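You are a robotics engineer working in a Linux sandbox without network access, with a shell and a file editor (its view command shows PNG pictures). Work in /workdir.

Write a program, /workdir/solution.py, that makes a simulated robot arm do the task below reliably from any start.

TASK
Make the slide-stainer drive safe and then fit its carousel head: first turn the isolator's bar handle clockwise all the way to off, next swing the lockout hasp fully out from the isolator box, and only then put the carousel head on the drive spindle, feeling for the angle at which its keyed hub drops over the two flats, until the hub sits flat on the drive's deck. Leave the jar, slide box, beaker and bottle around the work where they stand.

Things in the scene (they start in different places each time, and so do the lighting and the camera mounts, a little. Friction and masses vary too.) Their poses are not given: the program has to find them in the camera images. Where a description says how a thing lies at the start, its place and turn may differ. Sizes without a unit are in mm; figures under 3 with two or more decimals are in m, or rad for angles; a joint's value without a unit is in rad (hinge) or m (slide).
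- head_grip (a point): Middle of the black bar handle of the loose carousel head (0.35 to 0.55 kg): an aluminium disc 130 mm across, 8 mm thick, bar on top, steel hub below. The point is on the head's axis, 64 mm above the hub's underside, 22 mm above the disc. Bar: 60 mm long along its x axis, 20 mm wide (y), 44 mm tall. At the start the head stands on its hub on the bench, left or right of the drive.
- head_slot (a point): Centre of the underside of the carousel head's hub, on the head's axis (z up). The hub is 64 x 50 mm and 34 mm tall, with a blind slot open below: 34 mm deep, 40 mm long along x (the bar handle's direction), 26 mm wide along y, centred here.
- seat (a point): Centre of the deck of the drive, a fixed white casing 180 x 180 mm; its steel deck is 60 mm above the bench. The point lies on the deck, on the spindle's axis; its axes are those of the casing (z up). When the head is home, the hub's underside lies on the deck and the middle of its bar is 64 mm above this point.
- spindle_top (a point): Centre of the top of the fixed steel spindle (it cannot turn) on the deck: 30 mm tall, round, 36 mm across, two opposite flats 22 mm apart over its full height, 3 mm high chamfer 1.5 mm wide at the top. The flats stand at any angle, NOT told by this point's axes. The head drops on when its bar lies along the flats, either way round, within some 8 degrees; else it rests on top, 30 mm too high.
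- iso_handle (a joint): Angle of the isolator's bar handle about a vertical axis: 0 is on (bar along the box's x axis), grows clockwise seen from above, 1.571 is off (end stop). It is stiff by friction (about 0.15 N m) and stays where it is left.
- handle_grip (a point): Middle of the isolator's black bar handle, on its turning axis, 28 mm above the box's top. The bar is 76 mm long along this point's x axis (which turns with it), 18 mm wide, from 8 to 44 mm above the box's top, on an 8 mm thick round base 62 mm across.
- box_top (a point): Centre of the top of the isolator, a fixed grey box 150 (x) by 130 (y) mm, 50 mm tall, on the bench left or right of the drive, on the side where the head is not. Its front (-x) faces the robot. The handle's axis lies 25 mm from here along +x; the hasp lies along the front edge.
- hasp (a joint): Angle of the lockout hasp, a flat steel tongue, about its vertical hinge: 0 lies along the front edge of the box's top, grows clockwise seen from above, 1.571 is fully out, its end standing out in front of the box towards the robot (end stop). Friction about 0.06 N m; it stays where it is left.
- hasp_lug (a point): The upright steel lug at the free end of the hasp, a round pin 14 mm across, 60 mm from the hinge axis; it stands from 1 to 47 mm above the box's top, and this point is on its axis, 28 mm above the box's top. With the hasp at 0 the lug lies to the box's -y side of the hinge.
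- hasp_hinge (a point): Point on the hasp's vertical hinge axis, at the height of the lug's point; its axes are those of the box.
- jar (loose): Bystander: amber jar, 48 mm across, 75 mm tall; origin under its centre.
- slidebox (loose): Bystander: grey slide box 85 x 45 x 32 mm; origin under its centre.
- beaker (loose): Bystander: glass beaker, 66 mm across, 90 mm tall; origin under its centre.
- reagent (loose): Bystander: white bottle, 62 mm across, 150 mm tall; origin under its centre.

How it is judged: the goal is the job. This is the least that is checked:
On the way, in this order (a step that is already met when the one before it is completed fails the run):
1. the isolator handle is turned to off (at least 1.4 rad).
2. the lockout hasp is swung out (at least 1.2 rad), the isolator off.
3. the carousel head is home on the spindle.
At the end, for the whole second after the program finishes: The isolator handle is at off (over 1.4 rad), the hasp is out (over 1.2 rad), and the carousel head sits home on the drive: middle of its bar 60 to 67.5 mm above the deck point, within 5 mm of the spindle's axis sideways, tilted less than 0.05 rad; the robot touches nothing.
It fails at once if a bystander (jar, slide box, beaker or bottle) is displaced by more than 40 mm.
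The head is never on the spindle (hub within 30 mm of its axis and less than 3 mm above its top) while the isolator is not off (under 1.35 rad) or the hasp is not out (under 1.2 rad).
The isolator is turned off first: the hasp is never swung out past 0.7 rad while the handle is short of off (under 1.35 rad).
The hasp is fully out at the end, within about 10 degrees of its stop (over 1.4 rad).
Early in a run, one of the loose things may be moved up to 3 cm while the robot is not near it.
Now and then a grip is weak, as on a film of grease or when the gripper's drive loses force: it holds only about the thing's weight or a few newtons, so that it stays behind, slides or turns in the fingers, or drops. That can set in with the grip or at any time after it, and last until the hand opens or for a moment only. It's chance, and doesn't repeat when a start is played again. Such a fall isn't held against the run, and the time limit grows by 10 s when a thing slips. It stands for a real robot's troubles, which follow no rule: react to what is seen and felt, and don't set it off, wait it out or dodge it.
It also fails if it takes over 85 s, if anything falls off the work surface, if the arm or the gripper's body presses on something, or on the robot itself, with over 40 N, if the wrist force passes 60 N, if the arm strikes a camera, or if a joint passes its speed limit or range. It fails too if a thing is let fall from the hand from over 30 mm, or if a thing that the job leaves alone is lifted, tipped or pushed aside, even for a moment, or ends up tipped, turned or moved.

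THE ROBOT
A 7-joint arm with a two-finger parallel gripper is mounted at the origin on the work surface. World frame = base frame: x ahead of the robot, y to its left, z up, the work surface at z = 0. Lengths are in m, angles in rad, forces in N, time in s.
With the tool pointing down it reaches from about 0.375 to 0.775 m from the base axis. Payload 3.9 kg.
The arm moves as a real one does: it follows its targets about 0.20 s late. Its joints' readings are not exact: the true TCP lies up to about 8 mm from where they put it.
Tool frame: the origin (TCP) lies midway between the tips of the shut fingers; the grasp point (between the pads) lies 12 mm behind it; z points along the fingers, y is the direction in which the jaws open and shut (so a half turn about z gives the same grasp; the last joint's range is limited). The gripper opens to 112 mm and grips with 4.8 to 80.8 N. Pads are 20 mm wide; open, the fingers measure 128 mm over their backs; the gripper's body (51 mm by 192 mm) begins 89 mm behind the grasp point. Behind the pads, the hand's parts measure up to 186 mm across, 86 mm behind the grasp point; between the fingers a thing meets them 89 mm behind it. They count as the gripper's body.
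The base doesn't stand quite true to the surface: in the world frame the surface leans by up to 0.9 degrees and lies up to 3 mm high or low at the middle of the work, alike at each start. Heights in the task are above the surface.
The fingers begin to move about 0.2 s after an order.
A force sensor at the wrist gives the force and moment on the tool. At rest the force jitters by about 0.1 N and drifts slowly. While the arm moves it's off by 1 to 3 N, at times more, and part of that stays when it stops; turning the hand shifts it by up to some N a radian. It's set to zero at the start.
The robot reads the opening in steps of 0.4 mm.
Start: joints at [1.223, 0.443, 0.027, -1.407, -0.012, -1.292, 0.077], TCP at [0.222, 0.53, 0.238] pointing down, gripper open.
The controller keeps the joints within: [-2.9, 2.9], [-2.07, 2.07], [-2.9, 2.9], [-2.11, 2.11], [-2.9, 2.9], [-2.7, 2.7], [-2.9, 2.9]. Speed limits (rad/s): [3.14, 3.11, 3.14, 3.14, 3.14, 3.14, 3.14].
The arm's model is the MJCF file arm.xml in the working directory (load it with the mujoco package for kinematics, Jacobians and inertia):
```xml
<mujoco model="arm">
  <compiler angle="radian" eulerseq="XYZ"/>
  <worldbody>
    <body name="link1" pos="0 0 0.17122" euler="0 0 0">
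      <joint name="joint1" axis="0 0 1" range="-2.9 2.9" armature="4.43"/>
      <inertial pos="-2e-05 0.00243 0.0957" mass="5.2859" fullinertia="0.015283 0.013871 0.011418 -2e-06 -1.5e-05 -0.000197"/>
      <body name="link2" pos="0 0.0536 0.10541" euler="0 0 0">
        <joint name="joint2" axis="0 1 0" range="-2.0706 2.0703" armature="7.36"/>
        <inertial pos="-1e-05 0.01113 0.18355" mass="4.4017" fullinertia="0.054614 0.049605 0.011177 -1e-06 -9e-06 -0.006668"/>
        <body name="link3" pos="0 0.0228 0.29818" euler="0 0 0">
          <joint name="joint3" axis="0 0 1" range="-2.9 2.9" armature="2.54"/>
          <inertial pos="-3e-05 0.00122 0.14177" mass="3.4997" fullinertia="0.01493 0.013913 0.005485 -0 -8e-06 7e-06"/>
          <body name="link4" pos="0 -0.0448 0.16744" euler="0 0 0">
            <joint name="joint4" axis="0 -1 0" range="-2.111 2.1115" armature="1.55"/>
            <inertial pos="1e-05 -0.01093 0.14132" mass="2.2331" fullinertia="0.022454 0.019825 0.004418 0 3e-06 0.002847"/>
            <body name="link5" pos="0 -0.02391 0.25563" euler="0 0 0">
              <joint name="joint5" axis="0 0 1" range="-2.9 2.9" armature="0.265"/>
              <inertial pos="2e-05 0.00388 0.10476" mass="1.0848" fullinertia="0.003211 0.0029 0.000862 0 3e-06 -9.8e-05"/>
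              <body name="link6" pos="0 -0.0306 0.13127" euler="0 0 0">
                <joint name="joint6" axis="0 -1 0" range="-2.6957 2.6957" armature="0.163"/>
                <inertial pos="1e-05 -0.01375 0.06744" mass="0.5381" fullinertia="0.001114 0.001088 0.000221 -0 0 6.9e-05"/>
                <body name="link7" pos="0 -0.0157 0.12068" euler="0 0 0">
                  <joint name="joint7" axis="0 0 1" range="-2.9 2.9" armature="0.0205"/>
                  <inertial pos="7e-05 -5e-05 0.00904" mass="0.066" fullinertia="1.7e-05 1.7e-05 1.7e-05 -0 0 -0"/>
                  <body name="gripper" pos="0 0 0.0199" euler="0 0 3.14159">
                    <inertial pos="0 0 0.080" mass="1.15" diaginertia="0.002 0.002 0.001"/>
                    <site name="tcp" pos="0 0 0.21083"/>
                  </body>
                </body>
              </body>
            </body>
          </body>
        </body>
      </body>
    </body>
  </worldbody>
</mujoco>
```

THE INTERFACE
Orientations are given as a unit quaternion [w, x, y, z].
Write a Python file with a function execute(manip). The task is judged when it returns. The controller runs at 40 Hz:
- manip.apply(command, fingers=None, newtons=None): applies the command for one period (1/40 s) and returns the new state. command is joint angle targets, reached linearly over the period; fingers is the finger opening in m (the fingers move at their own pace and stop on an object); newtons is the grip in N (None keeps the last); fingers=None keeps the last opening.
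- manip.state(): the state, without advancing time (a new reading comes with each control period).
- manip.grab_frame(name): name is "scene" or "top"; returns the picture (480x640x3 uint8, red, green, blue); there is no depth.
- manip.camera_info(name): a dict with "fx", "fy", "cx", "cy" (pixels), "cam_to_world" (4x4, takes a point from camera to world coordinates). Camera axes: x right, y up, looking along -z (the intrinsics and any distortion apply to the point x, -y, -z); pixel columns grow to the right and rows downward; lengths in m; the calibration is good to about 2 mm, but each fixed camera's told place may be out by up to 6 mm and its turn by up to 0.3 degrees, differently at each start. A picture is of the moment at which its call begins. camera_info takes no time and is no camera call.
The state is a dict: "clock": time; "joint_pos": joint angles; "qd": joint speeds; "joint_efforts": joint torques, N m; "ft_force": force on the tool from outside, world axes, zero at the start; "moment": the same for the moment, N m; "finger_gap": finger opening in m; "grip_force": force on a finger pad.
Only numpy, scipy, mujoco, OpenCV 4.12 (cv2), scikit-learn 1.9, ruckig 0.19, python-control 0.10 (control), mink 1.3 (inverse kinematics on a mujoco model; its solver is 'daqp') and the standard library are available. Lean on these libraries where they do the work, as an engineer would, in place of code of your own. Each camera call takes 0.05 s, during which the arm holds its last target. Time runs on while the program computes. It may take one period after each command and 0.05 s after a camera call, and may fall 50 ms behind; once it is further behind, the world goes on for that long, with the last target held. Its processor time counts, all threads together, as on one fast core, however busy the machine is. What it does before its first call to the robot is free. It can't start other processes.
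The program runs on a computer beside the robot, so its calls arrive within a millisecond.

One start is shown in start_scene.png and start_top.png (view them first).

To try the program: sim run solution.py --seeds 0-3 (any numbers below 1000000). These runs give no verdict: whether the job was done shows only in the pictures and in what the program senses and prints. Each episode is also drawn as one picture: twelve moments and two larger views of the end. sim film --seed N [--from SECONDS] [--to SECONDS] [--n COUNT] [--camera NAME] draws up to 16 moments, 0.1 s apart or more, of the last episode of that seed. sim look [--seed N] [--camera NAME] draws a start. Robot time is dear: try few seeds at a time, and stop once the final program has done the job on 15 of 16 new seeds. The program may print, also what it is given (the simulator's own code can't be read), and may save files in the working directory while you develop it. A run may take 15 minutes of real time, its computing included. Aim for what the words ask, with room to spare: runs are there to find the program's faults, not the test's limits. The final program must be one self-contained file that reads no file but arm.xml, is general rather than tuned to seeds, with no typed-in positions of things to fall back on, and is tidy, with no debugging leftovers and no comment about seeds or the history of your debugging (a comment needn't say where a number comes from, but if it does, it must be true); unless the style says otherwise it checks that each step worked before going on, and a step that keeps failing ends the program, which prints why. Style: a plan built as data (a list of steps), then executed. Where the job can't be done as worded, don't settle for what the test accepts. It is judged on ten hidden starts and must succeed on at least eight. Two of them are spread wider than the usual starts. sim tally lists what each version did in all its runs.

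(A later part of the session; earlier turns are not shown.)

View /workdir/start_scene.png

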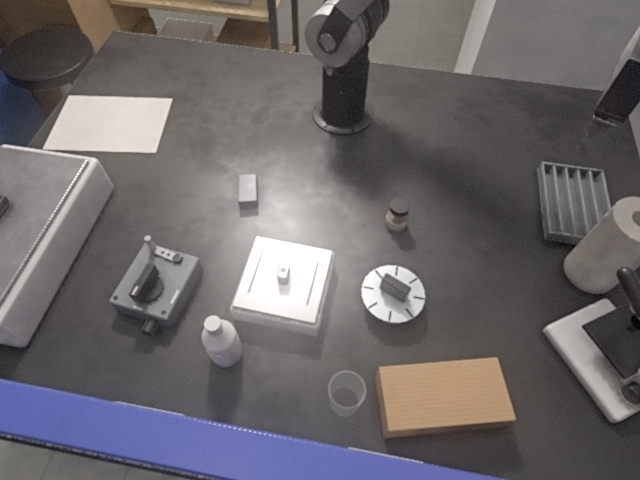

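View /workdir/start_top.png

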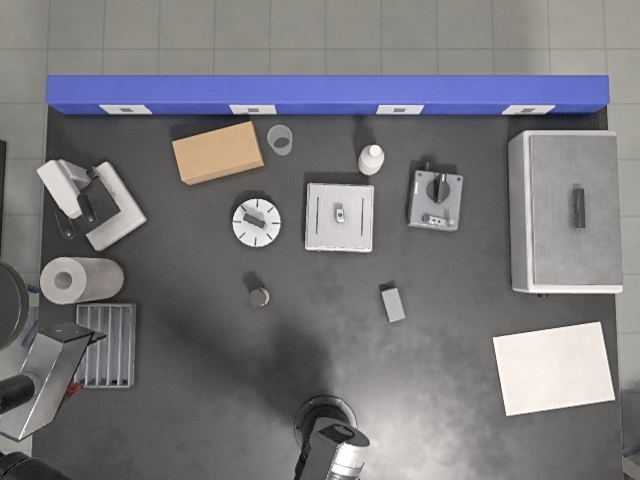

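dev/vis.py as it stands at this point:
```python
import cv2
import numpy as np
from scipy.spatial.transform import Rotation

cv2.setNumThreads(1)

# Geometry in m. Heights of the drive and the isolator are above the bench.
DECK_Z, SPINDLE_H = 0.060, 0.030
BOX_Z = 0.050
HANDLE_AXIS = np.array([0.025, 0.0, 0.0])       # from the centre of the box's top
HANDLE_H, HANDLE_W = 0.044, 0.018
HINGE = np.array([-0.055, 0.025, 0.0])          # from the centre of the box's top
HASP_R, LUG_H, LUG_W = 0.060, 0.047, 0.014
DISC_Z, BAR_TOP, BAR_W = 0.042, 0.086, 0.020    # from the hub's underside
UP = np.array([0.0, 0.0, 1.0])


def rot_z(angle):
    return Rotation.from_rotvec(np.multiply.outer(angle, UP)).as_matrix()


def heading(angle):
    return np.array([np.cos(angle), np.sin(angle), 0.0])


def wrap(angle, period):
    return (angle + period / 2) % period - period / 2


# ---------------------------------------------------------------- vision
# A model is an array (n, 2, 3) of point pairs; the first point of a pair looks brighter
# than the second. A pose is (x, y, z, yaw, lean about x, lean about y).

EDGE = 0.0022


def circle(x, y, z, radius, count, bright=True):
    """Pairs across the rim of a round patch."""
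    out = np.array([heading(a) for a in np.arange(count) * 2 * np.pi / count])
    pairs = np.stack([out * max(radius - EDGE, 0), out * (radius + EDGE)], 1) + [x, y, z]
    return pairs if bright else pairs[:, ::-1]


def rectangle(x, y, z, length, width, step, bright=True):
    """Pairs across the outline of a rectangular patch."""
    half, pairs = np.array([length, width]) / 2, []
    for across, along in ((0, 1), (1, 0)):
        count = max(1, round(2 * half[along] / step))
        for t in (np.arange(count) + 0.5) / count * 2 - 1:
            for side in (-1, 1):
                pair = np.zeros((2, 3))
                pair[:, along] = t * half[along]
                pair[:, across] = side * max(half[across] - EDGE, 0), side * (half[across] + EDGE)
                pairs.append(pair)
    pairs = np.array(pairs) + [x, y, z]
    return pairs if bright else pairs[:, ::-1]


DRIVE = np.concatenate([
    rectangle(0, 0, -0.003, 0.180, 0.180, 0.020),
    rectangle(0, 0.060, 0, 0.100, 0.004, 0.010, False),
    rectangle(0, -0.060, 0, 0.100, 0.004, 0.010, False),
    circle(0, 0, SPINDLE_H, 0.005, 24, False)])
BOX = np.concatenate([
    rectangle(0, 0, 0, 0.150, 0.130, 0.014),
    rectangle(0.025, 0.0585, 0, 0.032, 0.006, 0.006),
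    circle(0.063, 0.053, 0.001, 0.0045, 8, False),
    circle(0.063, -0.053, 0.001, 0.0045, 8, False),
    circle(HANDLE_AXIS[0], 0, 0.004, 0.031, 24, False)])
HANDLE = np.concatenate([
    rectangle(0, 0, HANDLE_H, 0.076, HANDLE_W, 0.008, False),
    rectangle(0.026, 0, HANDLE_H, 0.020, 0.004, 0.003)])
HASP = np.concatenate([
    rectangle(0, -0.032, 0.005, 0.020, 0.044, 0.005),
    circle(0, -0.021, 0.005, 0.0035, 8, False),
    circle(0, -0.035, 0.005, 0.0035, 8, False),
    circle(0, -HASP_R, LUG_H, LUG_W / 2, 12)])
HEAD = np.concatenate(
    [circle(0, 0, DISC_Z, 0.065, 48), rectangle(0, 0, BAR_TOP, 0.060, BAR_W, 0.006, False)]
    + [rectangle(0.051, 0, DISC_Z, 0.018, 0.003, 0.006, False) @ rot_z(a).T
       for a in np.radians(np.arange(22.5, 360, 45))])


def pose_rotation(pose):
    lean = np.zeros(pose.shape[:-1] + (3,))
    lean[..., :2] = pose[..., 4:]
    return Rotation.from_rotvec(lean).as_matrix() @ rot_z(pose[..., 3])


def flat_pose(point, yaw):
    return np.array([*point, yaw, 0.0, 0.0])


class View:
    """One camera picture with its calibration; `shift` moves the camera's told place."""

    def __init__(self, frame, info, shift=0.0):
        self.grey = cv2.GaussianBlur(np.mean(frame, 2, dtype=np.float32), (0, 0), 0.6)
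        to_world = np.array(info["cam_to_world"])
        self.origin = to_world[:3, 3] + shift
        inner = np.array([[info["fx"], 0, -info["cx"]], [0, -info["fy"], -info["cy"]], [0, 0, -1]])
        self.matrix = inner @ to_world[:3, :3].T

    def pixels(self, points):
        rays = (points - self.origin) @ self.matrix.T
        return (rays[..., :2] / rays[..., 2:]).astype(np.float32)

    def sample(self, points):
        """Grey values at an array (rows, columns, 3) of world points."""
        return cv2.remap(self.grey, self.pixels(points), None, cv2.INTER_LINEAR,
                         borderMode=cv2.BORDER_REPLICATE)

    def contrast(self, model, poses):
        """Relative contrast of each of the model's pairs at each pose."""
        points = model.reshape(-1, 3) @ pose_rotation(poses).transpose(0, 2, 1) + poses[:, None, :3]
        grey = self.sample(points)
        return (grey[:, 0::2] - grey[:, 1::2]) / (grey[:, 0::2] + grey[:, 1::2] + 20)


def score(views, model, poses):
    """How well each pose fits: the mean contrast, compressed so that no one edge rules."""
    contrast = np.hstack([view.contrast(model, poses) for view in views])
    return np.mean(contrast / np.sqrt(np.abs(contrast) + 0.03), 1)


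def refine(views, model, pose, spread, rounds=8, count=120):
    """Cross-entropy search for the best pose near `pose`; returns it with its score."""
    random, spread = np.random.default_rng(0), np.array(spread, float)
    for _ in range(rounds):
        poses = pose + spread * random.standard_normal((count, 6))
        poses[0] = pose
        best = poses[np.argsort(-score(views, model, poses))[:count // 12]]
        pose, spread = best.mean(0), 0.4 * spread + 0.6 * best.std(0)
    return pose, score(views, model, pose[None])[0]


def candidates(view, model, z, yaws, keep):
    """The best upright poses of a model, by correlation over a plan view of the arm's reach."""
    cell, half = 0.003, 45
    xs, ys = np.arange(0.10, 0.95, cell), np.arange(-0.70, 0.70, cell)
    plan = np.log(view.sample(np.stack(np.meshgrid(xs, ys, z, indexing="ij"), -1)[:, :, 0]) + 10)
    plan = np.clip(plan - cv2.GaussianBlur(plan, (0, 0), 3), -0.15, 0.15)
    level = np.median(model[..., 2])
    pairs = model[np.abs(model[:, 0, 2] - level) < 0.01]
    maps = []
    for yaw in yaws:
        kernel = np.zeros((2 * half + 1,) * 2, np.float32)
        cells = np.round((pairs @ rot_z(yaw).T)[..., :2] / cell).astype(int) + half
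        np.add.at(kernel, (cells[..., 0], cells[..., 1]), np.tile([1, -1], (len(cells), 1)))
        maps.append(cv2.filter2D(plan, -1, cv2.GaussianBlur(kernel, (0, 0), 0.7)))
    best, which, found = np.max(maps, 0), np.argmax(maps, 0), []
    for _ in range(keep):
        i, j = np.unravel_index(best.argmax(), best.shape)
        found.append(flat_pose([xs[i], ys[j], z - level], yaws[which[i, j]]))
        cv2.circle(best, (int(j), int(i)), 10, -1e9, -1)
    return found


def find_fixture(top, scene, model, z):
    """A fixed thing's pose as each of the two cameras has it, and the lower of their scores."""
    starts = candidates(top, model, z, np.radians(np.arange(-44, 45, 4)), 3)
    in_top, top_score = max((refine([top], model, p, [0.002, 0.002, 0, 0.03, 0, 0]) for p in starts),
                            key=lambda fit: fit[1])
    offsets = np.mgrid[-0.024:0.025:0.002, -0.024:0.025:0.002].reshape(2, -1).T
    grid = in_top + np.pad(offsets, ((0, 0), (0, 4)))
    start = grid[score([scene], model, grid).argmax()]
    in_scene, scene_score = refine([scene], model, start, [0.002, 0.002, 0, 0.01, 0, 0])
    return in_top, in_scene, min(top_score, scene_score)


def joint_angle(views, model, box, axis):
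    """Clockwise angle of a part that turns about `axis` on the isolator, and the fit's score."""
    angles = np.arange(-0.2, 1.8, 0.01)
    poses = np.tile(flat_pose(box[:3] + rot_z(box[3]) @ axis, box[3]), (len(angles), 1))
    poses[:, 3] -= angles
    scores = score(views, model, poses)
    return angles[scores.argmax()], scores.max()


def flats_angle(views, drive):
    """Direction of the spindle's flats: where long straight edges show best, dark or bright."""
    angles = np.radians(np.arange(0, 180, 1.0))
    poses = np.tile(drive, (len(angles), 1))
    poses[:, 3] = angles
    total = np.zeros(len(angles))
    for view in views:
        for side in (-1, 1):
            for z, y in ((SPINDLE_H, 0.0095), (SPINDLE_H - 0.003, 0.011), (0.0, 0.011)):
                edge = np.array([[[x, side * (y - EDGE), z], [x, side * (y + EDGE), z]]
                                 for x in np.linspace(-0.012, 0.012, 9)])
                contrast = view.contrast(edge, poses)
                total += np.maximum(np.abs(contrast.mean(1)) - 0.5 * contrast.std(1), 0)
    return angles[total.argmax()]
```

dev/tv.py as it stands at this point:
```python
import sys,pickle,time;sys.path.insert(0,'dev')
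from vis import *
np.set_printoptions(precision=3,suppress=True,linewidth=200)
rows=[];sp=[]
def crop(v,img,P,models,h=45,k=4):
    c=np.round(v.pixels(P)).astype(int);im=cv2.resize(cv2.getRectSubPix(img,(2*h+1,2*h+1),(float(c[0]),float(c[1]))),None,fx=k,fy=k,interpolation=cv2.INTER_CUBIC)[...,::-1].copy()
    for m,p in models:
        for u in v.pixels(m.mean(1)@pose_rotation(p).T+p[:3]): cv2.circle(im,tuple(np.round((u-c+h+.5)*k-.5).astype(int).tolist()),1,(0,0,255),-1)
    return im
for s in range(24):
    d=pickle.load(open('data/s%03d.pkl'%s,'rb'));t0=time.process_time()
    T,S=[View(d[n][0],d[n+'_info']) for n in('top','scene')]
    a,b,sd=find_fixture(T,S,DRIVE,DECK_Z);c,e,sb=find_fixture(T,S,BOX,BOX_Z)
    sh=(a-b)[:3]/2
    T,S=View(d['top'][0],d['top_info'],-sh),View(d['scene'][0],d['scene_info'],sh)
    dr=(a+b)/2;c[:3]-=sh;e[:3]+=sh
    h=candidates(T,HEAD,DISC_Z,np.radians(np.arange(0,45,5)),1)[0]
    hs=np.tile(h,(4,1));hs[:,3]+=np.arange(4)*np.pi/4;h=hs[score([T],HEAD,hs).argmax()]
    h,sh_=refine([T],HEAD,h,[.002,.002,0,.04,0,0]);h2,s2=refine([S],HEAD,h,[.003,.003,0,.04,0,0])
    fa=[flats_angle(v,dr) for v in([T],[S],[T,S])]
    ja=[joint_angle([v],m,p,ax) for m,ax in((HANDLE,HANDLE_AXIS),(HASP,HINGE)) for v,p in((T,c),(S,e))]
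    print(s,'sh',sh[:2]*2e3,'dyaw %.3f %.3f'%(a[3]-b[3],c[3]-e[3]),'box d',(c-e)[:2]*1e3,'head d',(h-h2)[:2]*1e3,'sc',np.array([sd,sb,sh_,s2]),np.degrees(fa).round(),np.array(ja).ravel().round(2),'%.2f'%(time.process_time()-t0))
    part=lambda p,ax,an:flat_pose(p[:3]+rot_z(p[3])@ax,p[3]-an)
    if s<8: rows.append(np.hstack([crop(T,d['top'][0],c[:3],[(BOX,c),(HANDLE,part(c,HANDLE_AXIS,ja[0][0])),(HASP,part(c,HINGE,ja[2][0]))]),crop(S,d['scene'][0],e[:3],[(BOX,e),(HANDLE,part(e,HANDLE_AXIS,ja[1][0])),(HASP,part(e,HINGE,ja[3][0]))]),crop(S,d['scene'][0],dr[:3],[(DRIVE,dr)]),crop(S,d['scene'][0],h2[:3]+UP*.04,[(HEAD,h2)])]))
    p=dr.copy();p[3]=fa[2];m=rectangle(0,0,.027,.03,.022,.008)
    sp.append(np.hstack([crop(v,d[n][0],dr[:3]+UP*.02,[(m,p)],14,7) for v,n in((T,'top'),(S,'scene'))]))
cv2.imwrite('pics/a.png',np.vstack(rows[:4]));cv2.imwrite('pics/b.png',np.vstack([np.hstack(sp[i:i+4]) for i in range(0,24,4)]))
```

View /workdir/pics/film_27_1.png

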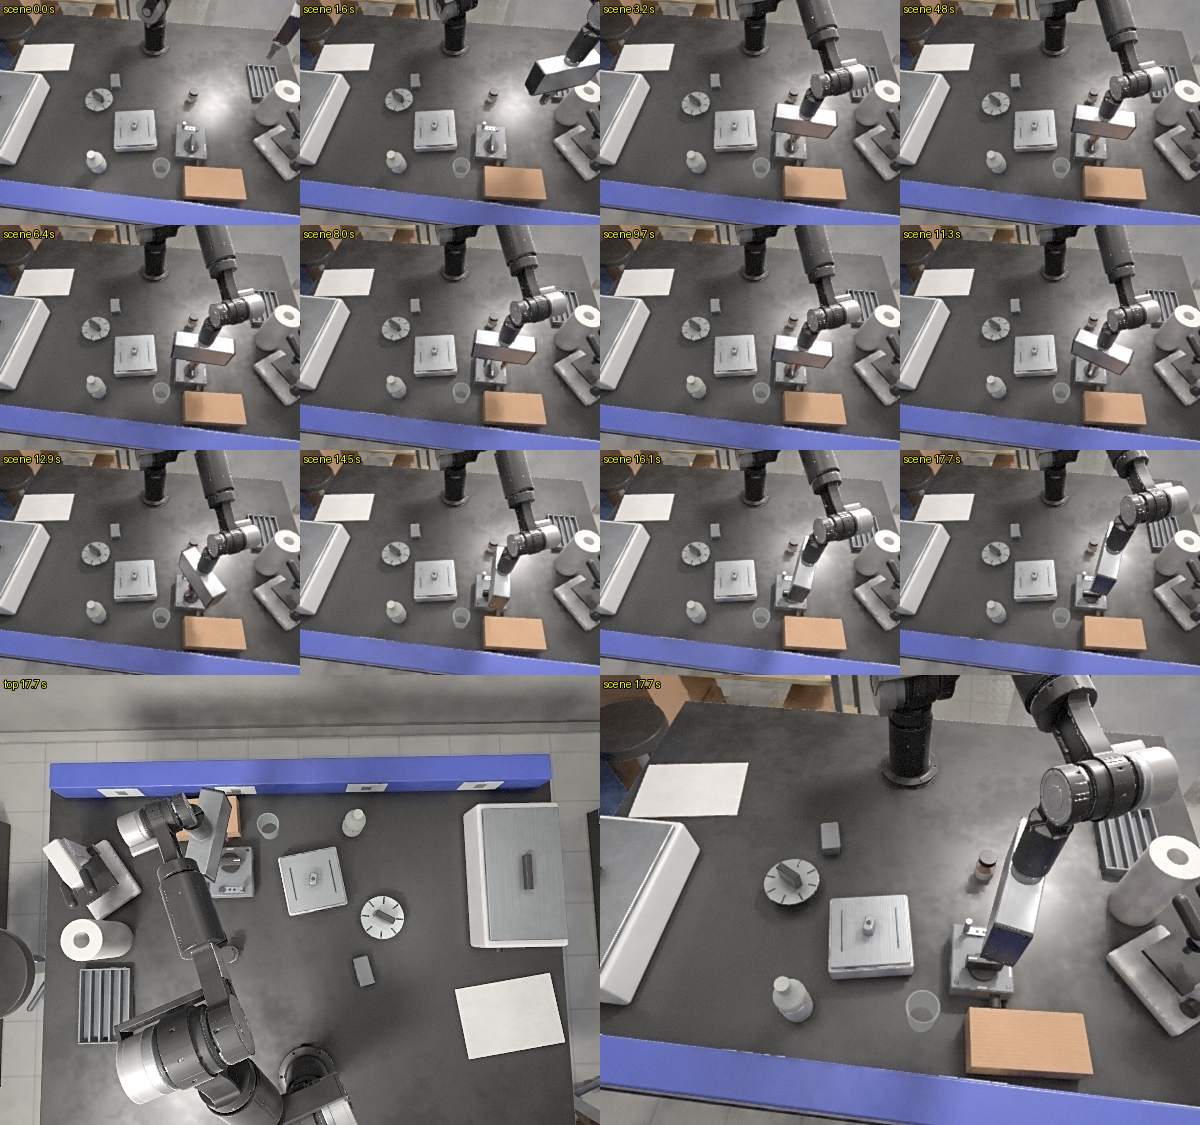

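```bash
cd /workdir; cat > dev/head.py <<'E'
"""Make the slide-stainer drive safe (isolator off, hasp out), then fit its carousel head.

Things are found by fitting edge models to both cameras' pictures. Contacts are made under
force control, and the held head is lined up with the spindle within one camera's picture,
so that the errors of the camera and of the arm cancel. PLAN, at the end, lists the steps.
"""
from collections import Counter, namedtuple

import cv2
import mink
import mujoco
import numpy as np
import ruckig
from scipy.spatial.transform import Rotation

E
python - <<'E'
s=open('/workdir/dev/vis.py').read()
s=s[s.index('cv2.setNumThreads'):]
s=s.replace('''DRIVE = np.concatenate([
    rectangle(0, 0, -0.003, 0.180, 0.180, 0.020),
    rectangle(0, 0.060, 0, 0.100, 0.004, 0.010, False),
    rectangle(0, -0.060, 0, 0.100, 0.004, 0.010, False),
    circle(0, 0, SPINDLE_H, 0.005, 24, False)])
''','''DECK_MARKS = np.concatenate([
    rectangle(0, 0.060, 0, 0.100, 0.004, 0.010, False),
    rectangle(0, -0.060, 0, 0.100, 0.004, 0.010, False),
    circle(0, 0, SPINDLE_H, 0.005, 24, False)])
DRIVE = np.concatenate([DECK_MARKS, rectangle(0, 0, -0.003, 0.180, 0.180, 0.020)])
''')
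s=s.replace('''BOX = np.concatenate([
    rectangle(0, 0, 0, 0.150, 0.130, 0.014),
''','''BOX_MARKS = np.concatenate([
    rectangle(0.070, 0, 0, 0.006, 0.020, 0.006),
''').replace('''0.031, 24, False)])
''','''0.031, 24, False)])
BOX = np.concatenate([BOX_MARKS, rectangle(0, 0, 0, 0.150, 0.130, 0.014)])
''').replace("rectangle(0.026, 0, HANDLE_H, 0.020","rectangle(0.024, 0, HANDLE_H, 0.020")
s=s.replace('''HEAD = np.concatenate(
    [circle(0, 0, DISC_Z, 0.065, 48), rectangle(0, 0, BAR_TOP, 0.060, BAR_W, 0.006, False)]
    + [rectangle(0.051, 0, DISC_Z, 0.018, 0.003, 0.006, False) @ rot_z(a).T
       for a in np.radians(np.arange(22.5, 360, 45))])
''','''DISC_MARKS = np.concatenate([rectangle(0.051, 0, DISC_Z, 0.018, 0.003, 0.006, False) @ rot_z(a).T
                             for a in np.radians(np.arange(22.5, 360, 45))])
HEAD = np.concatenate([DISC_MARKS, circle(0, 0, DISC_Z, 0.065, 48),
                       rectangle(0, 0, BAR_TOP, 0.060, BAR_W, 0.006, False)])
''')
a=s.index('def find_fixture');b=s.index('def joint_angle')
s=s[:a]+'''def fit_nearby(view, model, pose, reach):
    """The best fit within `reach` sideways of a pose, at its height, and the score."""
    steps = np.arange(-reach, reach + 0.001, 0.002)
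    grid = pose + [[x, y, 0, 0, 0, 0] for x in steps for y in steps]
    start = grid[score([view], model, grid).argmax()]
    return refine([view], model, start, [0.001, 0.001, 0, 0.015, 0, 0])


def find_fixture(views, model, marks, z):
    """A fixed thing's pose as each camera has it (top first), and the lower of their scores."""
    starts = candidates(views[0], model, z, np.radians(np.arange(-42, 43, 6)), 3)
    rough, _ = best_fit(refine(views[:1], model, p, [0.002, 0.002, 0, 0.04, 0, 0]) for p in starts)
    poses = [fit_nearby(view, model, rough, 0.024)[0] for view in views]
    fits = [fit_nearby(view, marks, pose, 0.004) for view, pose in zip(views, poses)]
    return np.array([pose for pose, _ in fits]), min(quality for _, quality in fits)


def find_head(views):
    """The head's pose and score, standing on the bench, the deck or the spindle."""
    fits = []
    for height in (0.0, DECK_Z, DECK_Z + SPINDLE_H):
        for pose in candidates(views[0], HEAD, height + DISC_Z, np.radians(np.arange(0, 45, 7.5)), 2):
            turns = pose + np.outer(np.arange(4) * np.pi / 4, [0, 0, 0, 1, 0, 0])
            pose = turns[score(views[:1], HEAD, turns).argmax()]
            fits.append(refine(views, HEAD, pose, [0.002, 0.002, 0.003, 0.04, 0, 0], 6))
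    return refine(views, HEAD, best_fit(fits)[0], [0.001, 0.001, 0.002, 0.02, 0.02, 0.02])


'''+s[b:]
s=s.replace('''def candidates(''','''def best_fit(fits):
    return max(fits, key=lambda fit: fit[1])


def candidates(''')
open('/workdir/dev/vis.py','w').write(open('/workdir/dev/head.py').read()+s)
E
cat > dev/rest.py <<'E'


# ---------------------------------------------------------------- motion
# The hand's pose has the same form; at yaw 0 and no lean it points down, jaws along y.

DT = 1 / 40
TOOL_DOWN = np.diag([1.0, -1.0, -1.0])
TRAVEL_Z = 0.23         # fingertips clear of the tallest bystander
WRIST_RANGE = 2.65      # of the last joint, short of its limit
BUMP_N = 18.0           # ends a free move
GIVE = 0.0007           # m/s per N, when yielding to a contact


class StepFailed(Exception):
    pass


def require(condition, reason):
    if not condition:
        raise StepFailed(reason)


def azimuth(point):
    return np.arctan2(point[1], point[0])


def beyond(value, band):
    return value - np.clip(value, -band, band)


class Arm:
    """Cartesian commands and wrist force readings; `pose` is the pose last commanded."""

    def __init__(self, manip):
        self.manip = manip
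        self.model = mujoco.MjModel.from_xml_path("arm.xml")
        self.target, self.actual = mink.Configuration(self.model), mink.Configuration(self.model)
        self.reach = mink.FrameTask("tcp", "site", position_cost=1.0, orientation_cost=0.3)
        self.elbow = mink.PostureTask(self.model, cost=[0, 0, 0.02, 0, 0, 0, 0])
        self.elbow.set_target(np.zeros(7))
        self.limits = [mink.ConfigurationLimit(self.model),
                       mink.VelocityLimit(self.model, {f"joint{i}": 1.2 for i in range(1, 8)})]
        self.state = manip.state()
        self.target.update(self.state["joint_pos"])
        self.pose = flat_pose(*self.measured())
        self.zero = np.zeros(6)

    def measured(self):
        """The TCP's place and yaw by the joint readings."""
        self.actual.update(self.state["joint_pos"])
        frame = self.actual.get_transform_frame_to_world("tcp", "site").as_matrix()
        return frame[:3, 3], azimuth(frame[:3, 0])

    @property
    def wrench(self):
        return np.r_[self.state["ft_force"], self.state["moment"]] - self.zero

    @property
    def gap(self):
        return self.state["finger_gap"]

    def step(self, pose, fingers=None, newtons=None):
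        turn = mink.SO3.from_matrix(pose_rotation(pose) @ TOOL_DOWN)
        self.reach.set_target(mink.SE3.from_rotation_and_translation(turn, pose[:3]))
        for _ in range(2):
            speed = mink.solve_ik(self.target, [self.reach, self.elbow], DT, "daqp",
                                  damping=1e-6, limits=self.limits)
            self.target.integrate_inplace(speed, DT)
        self.pose = pose.copy()
        self.state = self.manip.apply(self.target.q, fingers, newtons)

    def glide(self, velocity, spin=0.0):
        self.step(self.pose + np.r_[velocity, spin, 0, 0] * DT)

    def hold(self, seconds, fingers=None, newtons=None):
        for _ in range(round(seconds / DT)):
            self.step(self.pose, fingers, newtons)

    def settle(self):
        """Let the arm come to rest, and take the wrist's reading there as zero."""
        self.hold(0.3)
        readings = []
        for _ in range(6):
            self.hold(DT)
            readings.append(self.wrench)
        self.zero = self.zero + np.mean(readings, 0)

    def relax(self):
        """Bring the command back to where the arm is, which takes the load off a contact."""
        self.step(np.r_[self.measured()[0], self.pose[3:]])

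    def yielding(self, band=1.5):
        """The velocity that gives way to the contact force."""
        return np.clip(GIVE * beyond(self.wrench[:3], band), -0.02, 0.02)

    def open(self, width):
        self.hold(DT, width, 30.0)
        for _ in range(60):
            if abs(self.gap - width) < 0.004:
                break
            self.hold(DT)

    def grip(self, newtons):
        """Shut the fingers, giving way sideways so that the hand centres on what it takes."""
        self.hold(0.3, 0.0, newtons)
        gaps = []
        while len(gaps) < 60 and (len(gaps) < 10 or gaps[-10] - gaps[-1] > 0.0005):
            self.glide(self.yielding())
            gaps.append(self.gap)

    def move(self, goal, speed=0.45, watch=None):
        """A smooth move around the base, which ends early if the hand bumps into something."""
        def cylindrical(pose):
            return [azimuth(pose), np.hypot(*pose[:2]), *pose[2:]]

        request, path = ruckig.InputParameter(6), ruckig.Trajectory(6)
        request.current_position, request.target_position = cylindrical(self.pose), cylindrical(goal)
        request.max_velocity = [speed / 0.55, speed, speed, 1.5, 0.6, 0.6]
        request.max_acceleration = [2.0, 1.2, 1.2, 4.0, 2.0, 2.0]
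        request.max_jerk = [10.0, 6.0, 6.0, 25.0, 10.0, 10.0]
        request.synchronization = ruckig.Synchronization.Phase
        ruckig.Ruckig(6).calculate(request, path)
        allowed = BUMP_N + np.linalg.norm(self.wrench[:3])
        for t in np.arange(DT, path.duration + DT, DT):
            angle, radius, *rest = path.at_time(min(t, path.duration))[0]
            self.step(np.r_[radius * heading(angle)[:2], rest])
            if np.linalg.norm(self.wrench[:3]) > allowed:
                self.relax()
                raise StepFailed("the hand bumped into something")
            if watch:
                watch()

    def rise(self, z, **options):
        if self.pose[2] < z:
            self.move(np.r_[self.pose[:2], z, self.pose[3:]], **options)

    def travel(self, goal):
        """Go to travel height over a pose."""
        self.rise(TRAVEL_Z - 0.05)
        self.move(flat_pose([*goal[:2], TRAVEL_Z], goal[3]))

    def choose_yaw(self, point, yaw, clockwise=0.0, anticlockwise=0.0):
        """The equivalent of `yaw` at `point` that is quickest to reach and leaves room to turn."""
        def wrist(option):
            return azimuth(point) - option

        def excess(option):
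            return max(wrist(option) + clockwise, anticlockwise - wrist(option), WRIST_RANGE)

        options = wrap(yaw, np.pi) + np.pi * np.arange(-1, 2)
        return min(options, key=lambda option: (excess(option), abs(option - self.pose[3])))

    def press(self, newtons, depth, spin=0.0, seconds=8.0):
        """Go down by up to `depth`, giving way sideways, until something carries `newtons`.

        With `spin` the hand keeps pressing and turning until it has sunk or time is up."""
        floor, loaded = self.measured()[0][2] - depth, 0
        for _ in range(round(seconds / DT)):
            force, twist = self.wrench[:3], self.wrench[5]
            sink = min(0.0025 * (newtons - force[2]), 0.016) if force[2] < newtons / 2 \
                else GIVE * (newtons - force[2])
            self.glide(np.r_[self.yielding()[:2], -sink], spin + 0.8 * beyond(twist, 0.06))
            loaded = loaded + 1 if force[2] > 0.7 * newtons else 0
            if self.measured()[0][2] < floor or (loaded > 12 and not spin):
                break


# ---------------------------------------------------------------- the job

GRASP_Z = 0.056         # fingertips above the hub's underside
CLEARANCE = 0.022       # of the carried hub over the spindle
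PRESS_N = 7.0
QUARTER = np.pi / 2


class Job:
    """The steps, and what they have learnt. Poses of things are in the cameras' common frame."""

    def __init__(self, manip):
        self.manip, self.arm = manip, Arm(manip)
        self.shifts = np.zeros((2, 3))      # bring the two cameras into agreement
        self.to_arm = np.zeros(3)           # from the cameras' frame to the joint readings'
        self.holding = False

    def view(self, index):
        name = ("top", "scene")[index]
        return View(self.manip.grab_frame(name), self.manip.camera_info(name), self.shifts[index])

    def views(self):
        return [self.view(0), self.view(1)]

    def look_at(self, point, side):
        """Both cameras' views, with the arm swung to one side of a point."""
        place = 0.48 * heading(np.clip(azimuth(point) + side * 0.65, -1.1, 1.1))
        wrist = np.clip(azimuth(self.arm.pose) - self.arm.pose[3], -2.0, 2.0)
        self.arm.travel(flat_pose(place, azimuth(place) - wrist))
        self.arm.hold(0.15)
        return self.views()

    def on_box(self, point):
        return self.box[:3] + rot_z(self.box[3]) @ point

    def read_isolator(self, views):
        """Update the handle's and the hasp's angle."""
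        self.handle, handle_score = joint_angle(views, HANDLE, self.box_seen, HANDLE_AXIS)
        self.hasp, hasp_score = joint_angle(views, HASP, self.box_seen, HINGE)
        require(handle_score > 0.04 and hasp_score > 0.08, "the handle or the hasp can't be made out")

    def survey(self):
        self.shifts = np.zeros((2, 3))
        views = self.views()
        drive, drive_score = find_fixture(views, DRIVE, DECK_MARKS, DECK_Z)
        box, box_score = find_fixture(views, BOX, BOX_MARKS, BOX_Z)
        require(drive_score > 0.12, "the drive can't be found")
        require(box_score > 0.12, "the isolator can't be found")
        self.drive, self.box = drive.mean(0), box.mean(0)
        self.shifts = self.drive[:3] - drive[:, :3]
        self.box_seen = box + np.pad(self.shifts, ((0, 0), (0, 3)))
        self.box_side = np.sign(azimuth(self.box) - azimuth(self.drive))
        views = self.views()
        self.flats = flats_angle(views, self.drive)
        self.read_isolator(views)

    def turn_handle(self):
        """Turn the handle to its stop. Where the jaws' midplanes cross lies its axis, which
        tells how far the arm and the cameras disagree."""
        arm, axis = self.arm, self.on_box(HANDLE_AXIS)
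        place = axis + self.to_arm + 0.024 * UP
        swing = QUARTER - self.handle
        start = arm.choose_yaw(place, self.box[3] - self.handle, clockwise=swing + 0.15)
        arm.hold(DT, 0.060, 30.0)
        arm.travel(flat_pose(place, start))
        arm.move(flat_pose(place + 0.04 * UP, start))
        arm.move(flat_pose(place, start), 0.06)
        arm.settle()
        arm.grip(20.0)
        require(abs(arm.gap - HANDLE_W) < 0.006, "the fingers missed the handle")
        normals, offsets = [], []
        while (left := swing - (start - arm.pose[3])) > -0.16:
            arm.glide(arm.yielding(), -0.6 if left > 0.1 else -0.25)
            require(arm.gap < HANDLE_W + 0.008, "the handle forced the fingers open")
            require(np.linalg.norm(arm.wrench[:3]) < 40, "the handle binds")
            if left < 0.1 and arm.wrench[5] > 0.4:
                break
            point, yaw = arm.measured()
            normals.append(heading(yaw + QUARTER)[:2])
            offsets.append(normals[-1] @ (point - axis - self.to_arm)[:2])
        self.to_arm[:2] += np.linalg.lstsq(np.array(normals), np.array(offsets), rcond=0.15)[0]
        arm.open(0.050)

    def check_handle(self):
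        self.read_isolator(self.look_at(self.box, -self.box_side))
        require(self.handle > 1.46, f"the handle stands at {self.handle:.2f} rad, short of off")

    def swing_hasp(self):
        """Take the lug loosely between the pads and lead it round the hinge to its stop."""
        arm, hinge = self.arm, self.on_box(HINGE) + self.to_arm + 0.028 * UP
        outward = self.box[3] - QUARTER
        yaw = self.hasp + arm.choose_yaw(hinge, outward - self.hasp, clockwise=1.75 - self.hasp)

        def at(angle):
            return flat_pose(hinge + HASP_R * heading(outward - angle), yaw - angle)

        angle = self.hasp
        arm.hold(DT, 0.044, 30.0)
        arm.travel(at(angle))
        arm.move(at(angle) + np.r_[0.04 * UP, 0, 0, 0])
        arm.move(at(angle), 0.06)
        arm.settle()
        arm.hold(0.5, LUG_W + 0.003, 25.0)
        while angle < QUARTER + 0.18:
            angle += (0.7 if angle < 1.35 else 0.2) * DT
            arm.step(at(angle))
            resistance = arm.wrench[:3] @ heading(outward - angle + QUARTER)
            if resistance > (6.0 if angle > 1.45 else 15.0):
                arm.relax()
                break
        arm.open(0.036)

    def check_hasp(self):
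        self.read_isolator(self.look_at(self.box, -self.box_side))
        require(self.hasp > 1.46, f"the hasp stands at {self.hasp:.2f} rad, short of its stop")
        require(self.handle > 1.42, "the handle is no longer at off")

    def locate_head(self):
        self.head, quality = find_head(self.look_at(self.drive, self.box_side))
        require(quality > 0.13, "the head can't be found")

    def head_is_home(self):
        offset = self.head[:3] - self.drive[:3]
        return (np.hypot(*offset[:2]) < 0.006 and abs(offset[2]) < 0.008
                and np.hypot(*self.head[4:]) < 0.08)

    def pick_head(self):
        arm = self.arm
        axis = pose_rotation(self.head)[:, 2]
        grasp = self.head.copy()
        grasp[:3] += self.to_arm + GRASP_Z * axis
        grasp[3] = arm.choose_yaw(grasp, grasp[3])
        arm.hold(DT, 0.060, 30.0)
        arm.travel(grasp)
        arm.move(grasp + np.r_[0.05 * axis, 0, 0, 0])
        arm.move(grasp, 0.07)
        arm.settle()
        arm.grip(45.0)
        require(abs(arm.gap - BAR_W) < 0.004, "the fingers missed the head's bar")
        self.holding = True
        self.picked_at = arm.pose.copy()
        self.top_z = GRASP_Z + DECK_Z + SPINDLE_H       # TCP height with the hub on the spindle

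    def watch_grip(self):
        if self.arm.gap < BAR_W - 0.006:
            self.holding = False
            raise StepFailed("the head slipped out of the fingers")

    def carry_head(self):
        arm = self.arm
        place = np.r_[(self.drive[:3] + self.to_arm)[:2], self.top_z + CLEARANCE]
        yaw = arm.choose_yaw(place, self.flats, clockwise=0.45, anticlockwise=0.45)
        arm.rise(place[2], speed=0.25, watch=self.watch_grip)
        arm.move(flat_pose(place, yaw), 0.3, self.watch_grip)

    def centre_head(self):
        """Shift the held head onto the spindle's axis, as the scene camera sees the two."""
        arm = self.arm
        arm.settle()
        self.watch_grip()
        point, yaw = arm.measured()
        hub = self.drive[:3] + (SPINDLE_H + point[2] - self.top_z) * UP
        seen, quality = fit_nearby(self.view(1), DISC_MARKS, flat_pose(hub, yaw), 0.020)
        require(quality > 0.06, "the head can't be made out in the hand")
        arm.move(np.r_[(point + hub - seen[:3])[:2], arm.pose[2:]], 0.05, self.watch_grip)

    def lower_head(self):
        """Lower the head until it is carried; True if it has gone down over the spindle."""
        arm = self.arm
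        arm.press(PRESS_N, arm.pose[2] - self.top_z + SPINDLE_H + 0.015)
        self.watch_grip()
        z = arm.measured()[0][2]
        if z < self.top_z - 0.7 * SPINDLE_H:
            return True
        self.top_z = z
        return False

    def feel_for_flats(self):
        """Turn the head to and fro on the spindle's top; True once it has dropped on."""
        for turn in (0.2, -0.6, 0.8):
            self.arm.press(PRESS_N, self.arm.measured()[0][2] - self.top_z + 0.005,
                           np.sign(turn) * 0.35, abs(turn) / 0.35)
            if self.arm.measured()[0][2] < self.top_z - 0.004:
                return self.lower_head()
        return False

    def seat_head(self):
        """Try the angle at which the flats were seen, then feel around it, and further off."""
        arm = self.arm
        self.centre_head()
        if self.lower_head():
            return
        for turn in (0.0, np.pi / 3, -np.pi / 3):
            arm.rise(self.top_z + 0.005, speed=0.05)
            yaw = arm.choose_yaw(arm.pose, self.flats + turn, clockwise=0.45, anticlockwise=0.45)
            arm.move(flat_pose(arm.pose[:3], yaw), watch=self.watch_grip)
            self.centre_head()
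            if self.lower_head() or self.feel_for_flats():
                return
        raise StepFailed("the hub won't drop over the spindle")

    def release_head(self):
        self.arm.relax()
        self.arm.open(0.050)
        self.holding = False

    def check_head(self):
        self.locate_head()
        require(self.head_is_home(), "the head isn't sitting home on the deck")

    def recover(self):
        """After a failure: put down what is held, open the hand and back away upwards."""
        arm = self.arm
        if self.holding:
            arm.rise(self.top_z + CLEARANCE, speed=0.2)
            arm.move(flat_pose([*self.picked_at[:2], arm.pose[2]], self.picked_at[3]), 0.3)
            arm.move(self.picked_at + np.r_[0.03 * UP, 0, 0, 0], 0.2)
            arm.settle()
            arm.press(PRESS_N, 0.06)
            self.holding = False
        arm.relax()
        arm.open(0.050)
        arm.rise(TRAVEL_Z - 0.05)


# A step that fails sends the job back to the step named in `retry_from`.
Step = namedtuple("Step", "name action retry_from")
PLAN = [
    Step("survey the bench", Job.survey, "survey the bench"),
    Step("turn the isolator off", Job.turn_handle, "check the isolator"),
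    Step("check the isolator", Job.check_handle, "turn the isolator off"),
    Step("swing the hasp out", Job.swing_hasp, "check the hasp"),
    Step("check the hasp", Job.check_hasp, "swing the hasp out"),
    Step("locate the head", Job.locate_head, "locate the head"),
    Step("pick up the head", Job.pick_head, "locate the head"),
    Step("carry the head to the drive", Job.carry_head, "locate the head"),
    Step("seat the head", Job.seat_head, "locate the head"),
    Step("release the head", Job.release_head, "locate the head"),
    Step("check the head", Job.check_head, "pick up the head"),
]
TRIES = 3


def execute(manip):
    job, failures, index = Job(manip), Counter(), 0
    names = [step.name for step in PLAN]
    while index < len(PLAN):
        step = PLAN[index]
        try:
            step.action(job)
            print(f"{job.arm.state['clock']:5.1f} s  {step.name}: done")
            index += 1
        except StepFailed as reason:
            print(f"{job.arm.state['clock']:5.1f} s  {step.name}: {reason}")
            failures[step.name] += 1
            job.recover()
            if failures[step.name] == TRIES:
                print(f"Giving up: '{step.name}' failed {TRIES} times; {reason}.")
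                return
            index = names.index(step.retry_from)
    print("The isolator is off, the hasp is out and the head is home.")
E
python - <<'E'
s=open('/workdir/dev/vis.py').read()
a=s.index('def joint_angle');b=s.index('def flats_angle')
s=s[:a]+'''def joint_angle(views, model, boxes, axis):
    """Clockwise angle of a part that turns about `axis` on the isolator, and the fit's score."""
    angles = np.arange(-0.2, 1.8, 0.01)
    scores = np.zeros(len(angles))
    for view, box in zip(views, boxes):
        poses = np.tile(flat_pose(box[:3] + rot_z(box[3]) @ axis, box[3]), (len(angles), 1))
        poses[:, 3] -= angles
        scores += score([view], model, poses) / len(views)
    return angles[scores.argmax()], scores.max()


'''+s[b:]
open('/workdir/solution.py','w').write(s+open('/workdir/dev/rest.py').read())
E
cat > dev/log_tail.py <<'E'

# ---- development logging
import pickle as _p, time as _t
np.set_printoptions(precision=3,suppress=True,linewidth=200)
_L=dict(states=[],frames=[],fits=[])
class _M:
    def __init__(s,m): s.m=m
    def __getattr__(s,n): return getattr(s.m,n)
    def apply(s,q,f=None,n=None):
        st=s.m.apply(q,f,n);_L['states'].append((st,_J[0].arm.pose.copy(),_J[0].arm.zero.copy()));return st
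    def grab_frame(s,n):
        f=s.m.grab_frame(n);_L['frames'].append((s.m.state()['clock'],n,f,s.m.camera_info(n)));return f
_J=[]
_i=Job.__init__
def _init(s,m): _J.append(s);_i(s,m)
Job.__init__=_init
def _wrap(cls,name,fmt):
    f=getattr(cls,name)
    def g(s,*a,**k):
        try:
            r=f(s,*a,**k);return r
        finally:
            try: print('      .%s %.1f'%(name,_J[0].arm.state['clock']),fmt(s))
            except Exception as e: print(e)
    setattr(cls,name,g)
_wrap(Job,'read_isolator',lambda s:'handle %.2f hasp %.2f to_arm %s'%(s.handle,s.hasp,s.to_arm*1e3))
_wrap(Job,'lower_head',lambda s:'z-nom %.1f top %.1f W %s'%((s.arm.measured()[0][2]-GRASP_Z-DECK_Z)*1e3,(s.top_z-GRASP_Z-DECK_Z)*1e3,s.arm.wrench))
_wrap(Job,'feel_for_flats',lambda s:'yaw-flats %.2f'%wrap(s.arm.pose[3]-s.flats,np.pi))
_fn=fit_nearby
def fit_nearby(v,m,p,r):
    o=_fn(v,m,p,r)
    if r==0.020: print('      .inhand',(o[0]-p)*[1e3,1e3,1e3,1,1,1],'%.2f'%o[1]);_L['fits'].append((len(_L['frames'])-1,p,o[0]))
    return o
_fh=find_head
def find_head(v,*a):
    o=_fh(v,*a);print('      .head',o[0],'%.2f'%o[1],'rel',(o[0]-_J[0].drive)[:3]*1e3,'dyaw %.2f'%wrap(o[0][3]-_J[0].flats,np.pi));_L['fits'].append((len(_L['frames'])-1,None,o[0]));return o
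_ex=execute
def execute(m):
    try: _ex(_M(m))
    finally:
        _L['job']={k:v for k,v in vars(_J[0]).items() if k not in('manip','arm')}
        f='/workdir/data/r_%d.pkl'%_t.time_ns();print(f);_p.dump(_L,open(f,'wb'))
E
cat > dev/go.sh <<'E'
#!/bin/bash
cd /workdir; cat solution.py dev/log_tail.py $2 > dev/logged.py; sim run dev/logged.py --seeds $1 > data/last.log
python - <<'P'
import re,os
t=open('data/last.log').read()
for s,f in re.findall(r'seed (\d+): .*?(/workdir/data/r_\d+.pkl)',t,re.S): os.rename(f,'data/run%03d.pkl'%int(s))
P
grep -v -e ': done' -e '/data/r_' data/last.log
E
chmod +x dev/go.sh
cat > dev/tv2.py <<'E'
import sys,pickle,time;sys.path.insert(0,'.')
from solution import *
np.set_printoptions(precision=3,suppress=True,linewidth=200)
for s in range(24):
    d=pickle.load(open('data/s%03d.pkl'%s,'rb'));t0=time.process_time()
    V=[View(d[n][0],d[n+'_info']) for n in('top','scene')]
    dr,sd=find_fixture(V,DRIVE,DECK_MARKS,DECK_Z);bx,sb=find_fixture(V,BOX,BOX_MARKS,BOX_Z)
    sh=dr.mean(0)[:3]-dr[:,:3];V=[View(d[n][0],d[n+'_info'],h) for n,h in zip(('top','scene'),sh)];bx[:,:3]+=sh
    t1=time.process_time();h,q=find_head(V)
    print(s,np.array([sd,sb,q]),(bx[0]-bx[1])[[0,1,3]]*1e3,h,np.array([joint_angle(V,HANDLE,bx,HANDLE_AXIS),joint_angle(V,HASP,bx,HINGE)]).ravel(),np.degrees(flats_angle(V,dr.mean(0))).round(),'%.1f %.1f'%(t1-t0,time.process_time()-t1))
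E
python dev/tv2.py
```

```text
0 [0.303 0.258 0.284] [-1.302  0.687 -2.719] [0.442 0.428 0.    1.025 0.028 0.027] [0.09  0.149 0.07  0.338] 29.0 1.4 0.9
1 [0.345 0.255 0.372] [0.705 1.22  2.097] [ 0.441 -0.221 -0.005  1.062 -0.012  0.008] [0.06  0.108 0.03  0.32 ] 172.0 1.4 1.1
2 [0.344 0.272 0.363] [ 0.494 -3.081  5.517] [ 0.429  0.222 -0.002  1.582  0.014 -0.001] [0.12  0.156 0.07  0.309] 86.0 1.6 0.9
3 [0.375 0.302 0.38 ] [  0.584  -0.458 -10.51 ] [ 0.535  0.29   0.     2.298  0.018 -0.01 ] [0.1   0.159 0.14  0.288] 121.0 1.6 1.1
4 [0.244 0.317 0.384] [  1.575  -2.362 -12.299] [ 0.639 -0.212 -0.003  2.206 -0.016  0.013] [0.13  0.152 0.03  0.351] 109.0 1.3 1.1
5 [0.35  0.309 0.292] [ -3.336   1.4   -16.04 ] [0.388 0.452 0.    1.829 0.028 0.014] [0.1   0.158 0.14  0.323] 178.0 1.6 0.9
6 [0.364 0.31  0.382] [-1.187 -0.034 -7.957] [ 0.49   0.363 -0.001  0.607  0.023  0.011] [0.03  0.171 0.17  0.349] 146.0 1.2 0.9
7 [0.367 0.307 0.381] [-0.87  -0.379  7.19 ] [ 0.52  -0.233  0.002  2.563 -0.006 -0.001] [0.12  0.133 0.12  0.366] 51.0 1.5 0.9
8 [0.377 0.202 0.405] [ 0.679 -0.494 -6.824] [ 0.501  0.263 -0.001  2.516  0.004  0.001] [0.09  0.061 0.12  0.272] 162.0 1.3 0.9
9 [0.363 0.307 0.382] [ 1.716  0.163 -4.76 ] [ 0.518 -0.288 -0.005  1.25  -0.012  0.008] [0.12  0.088 0.1   0.35 ] 114.0 1.3 0.9
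10 [0.3   0.217 0.369] [  0.446   0.56  -16.227] [ 0.515 -0.271 -0.003  2.039 -0.014  0.003] [0.1   0.1   0.02  0.276] 52.0 1.4 1.0
11 [0.308 0.336 0.342] [ 0.869  1.403 -2.68 ] [ 0.466 -0.217 -0.002  0.725 -0.013  0.016] [0.09  0.124 0.16  0.379] 101.0 1.4 0.9
12 [0.362 0.32  0.371] [ 2.43   1.977 -4.233] [ 0.519 -0.317  0.     2.434 -0.013 -0.001] [0.14  0.147 0.04  0.37 ] 104.0 1.2 1.0
13 [0.344 0.251 0.368] [  0.636   1.837 -10.711] [ 0.571 -0.326  0.     2.842 -0.006 -0.004] [0.03  0.096 0.07  0.355] 72.0 1.3 1.0
14 [0.336 0.348 0.367] [  0.951   1.279 -11.372] [ 0.67  -0.218  0.004  2.909 -0.016 -0.006] [0.11  0.183 0.17  0.316] 48.0 1.1 0.9
15 [0.382 0.293 0.305] [-0.717  1.633 -1.887] [ 0.609 -0.309 -0.     1.04  -0.017 -0.011] [0.03  0.131 0.1   0.354] 137.0 1.3 0.9
16 [0.392 0.37  0.363] [ 0.945  2.419 -3.279] [ 0.409 -0.191 -0.004  3.039 -0.021  0.008] [0.    0.146 0.06  0.322] 59.0 1.2 0.8
17 [0.341 0.248 0.382] [  0.495   1.503 -20.087] [ 0.533 -0.275 -0.003  0.01  -0.017  0.009] [0.07  0.066 0.    0.308] 17.0 1.4 1.1
18 [0.3   0.33  0.334] [  0.087   1.396 -15.983] [ 0.467 -0.406 -0.003  2.313 -0.005  0.   ] [0.11  0.138 0.11  0.334] 2.0 1.4 0.9
19 [0.357 0.332 0.369] [-0.712 -0.833 -5.946] [ 0.448 -0.256 -0.    -0.011 -0.025  0.011] [0.06  0.145 0.12  0.328] 175.0 1.2 1.0
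20 [0.323 0.185 0.413] [  1.322  -1.956 -13.723] [ 0.508  0.203 -0.001  2.328 -0.001  0.009] [0.02  0.049 0.07  0.308] 86.0 1.2 0.8
21 [0.345 0.327 0.372] [ -0.753  -0.279 -12.627] [ 0.61   0.217  0.002  1.327  0.013 -0.001] [0.03  0.183 0.19  0.313] 102.0 1.2 0.9
22 [0.348 0.299 0.358] [ 1.062  1.757 -8.067] [ 0.532 -0.396 -0.002  1.965 -0.013 -0.002] [0.    0.126 0.05  0.374] 64.0 1.2 0.9
23 [0.355 0.325 0.365] [ 1.886  0.656 -1.355] [ 0.473 -0.418 -0.005  2.372 -0.015  0.005] [0.11  0.184 0.11  0.33 ] 128.0 1.3 0.8
```

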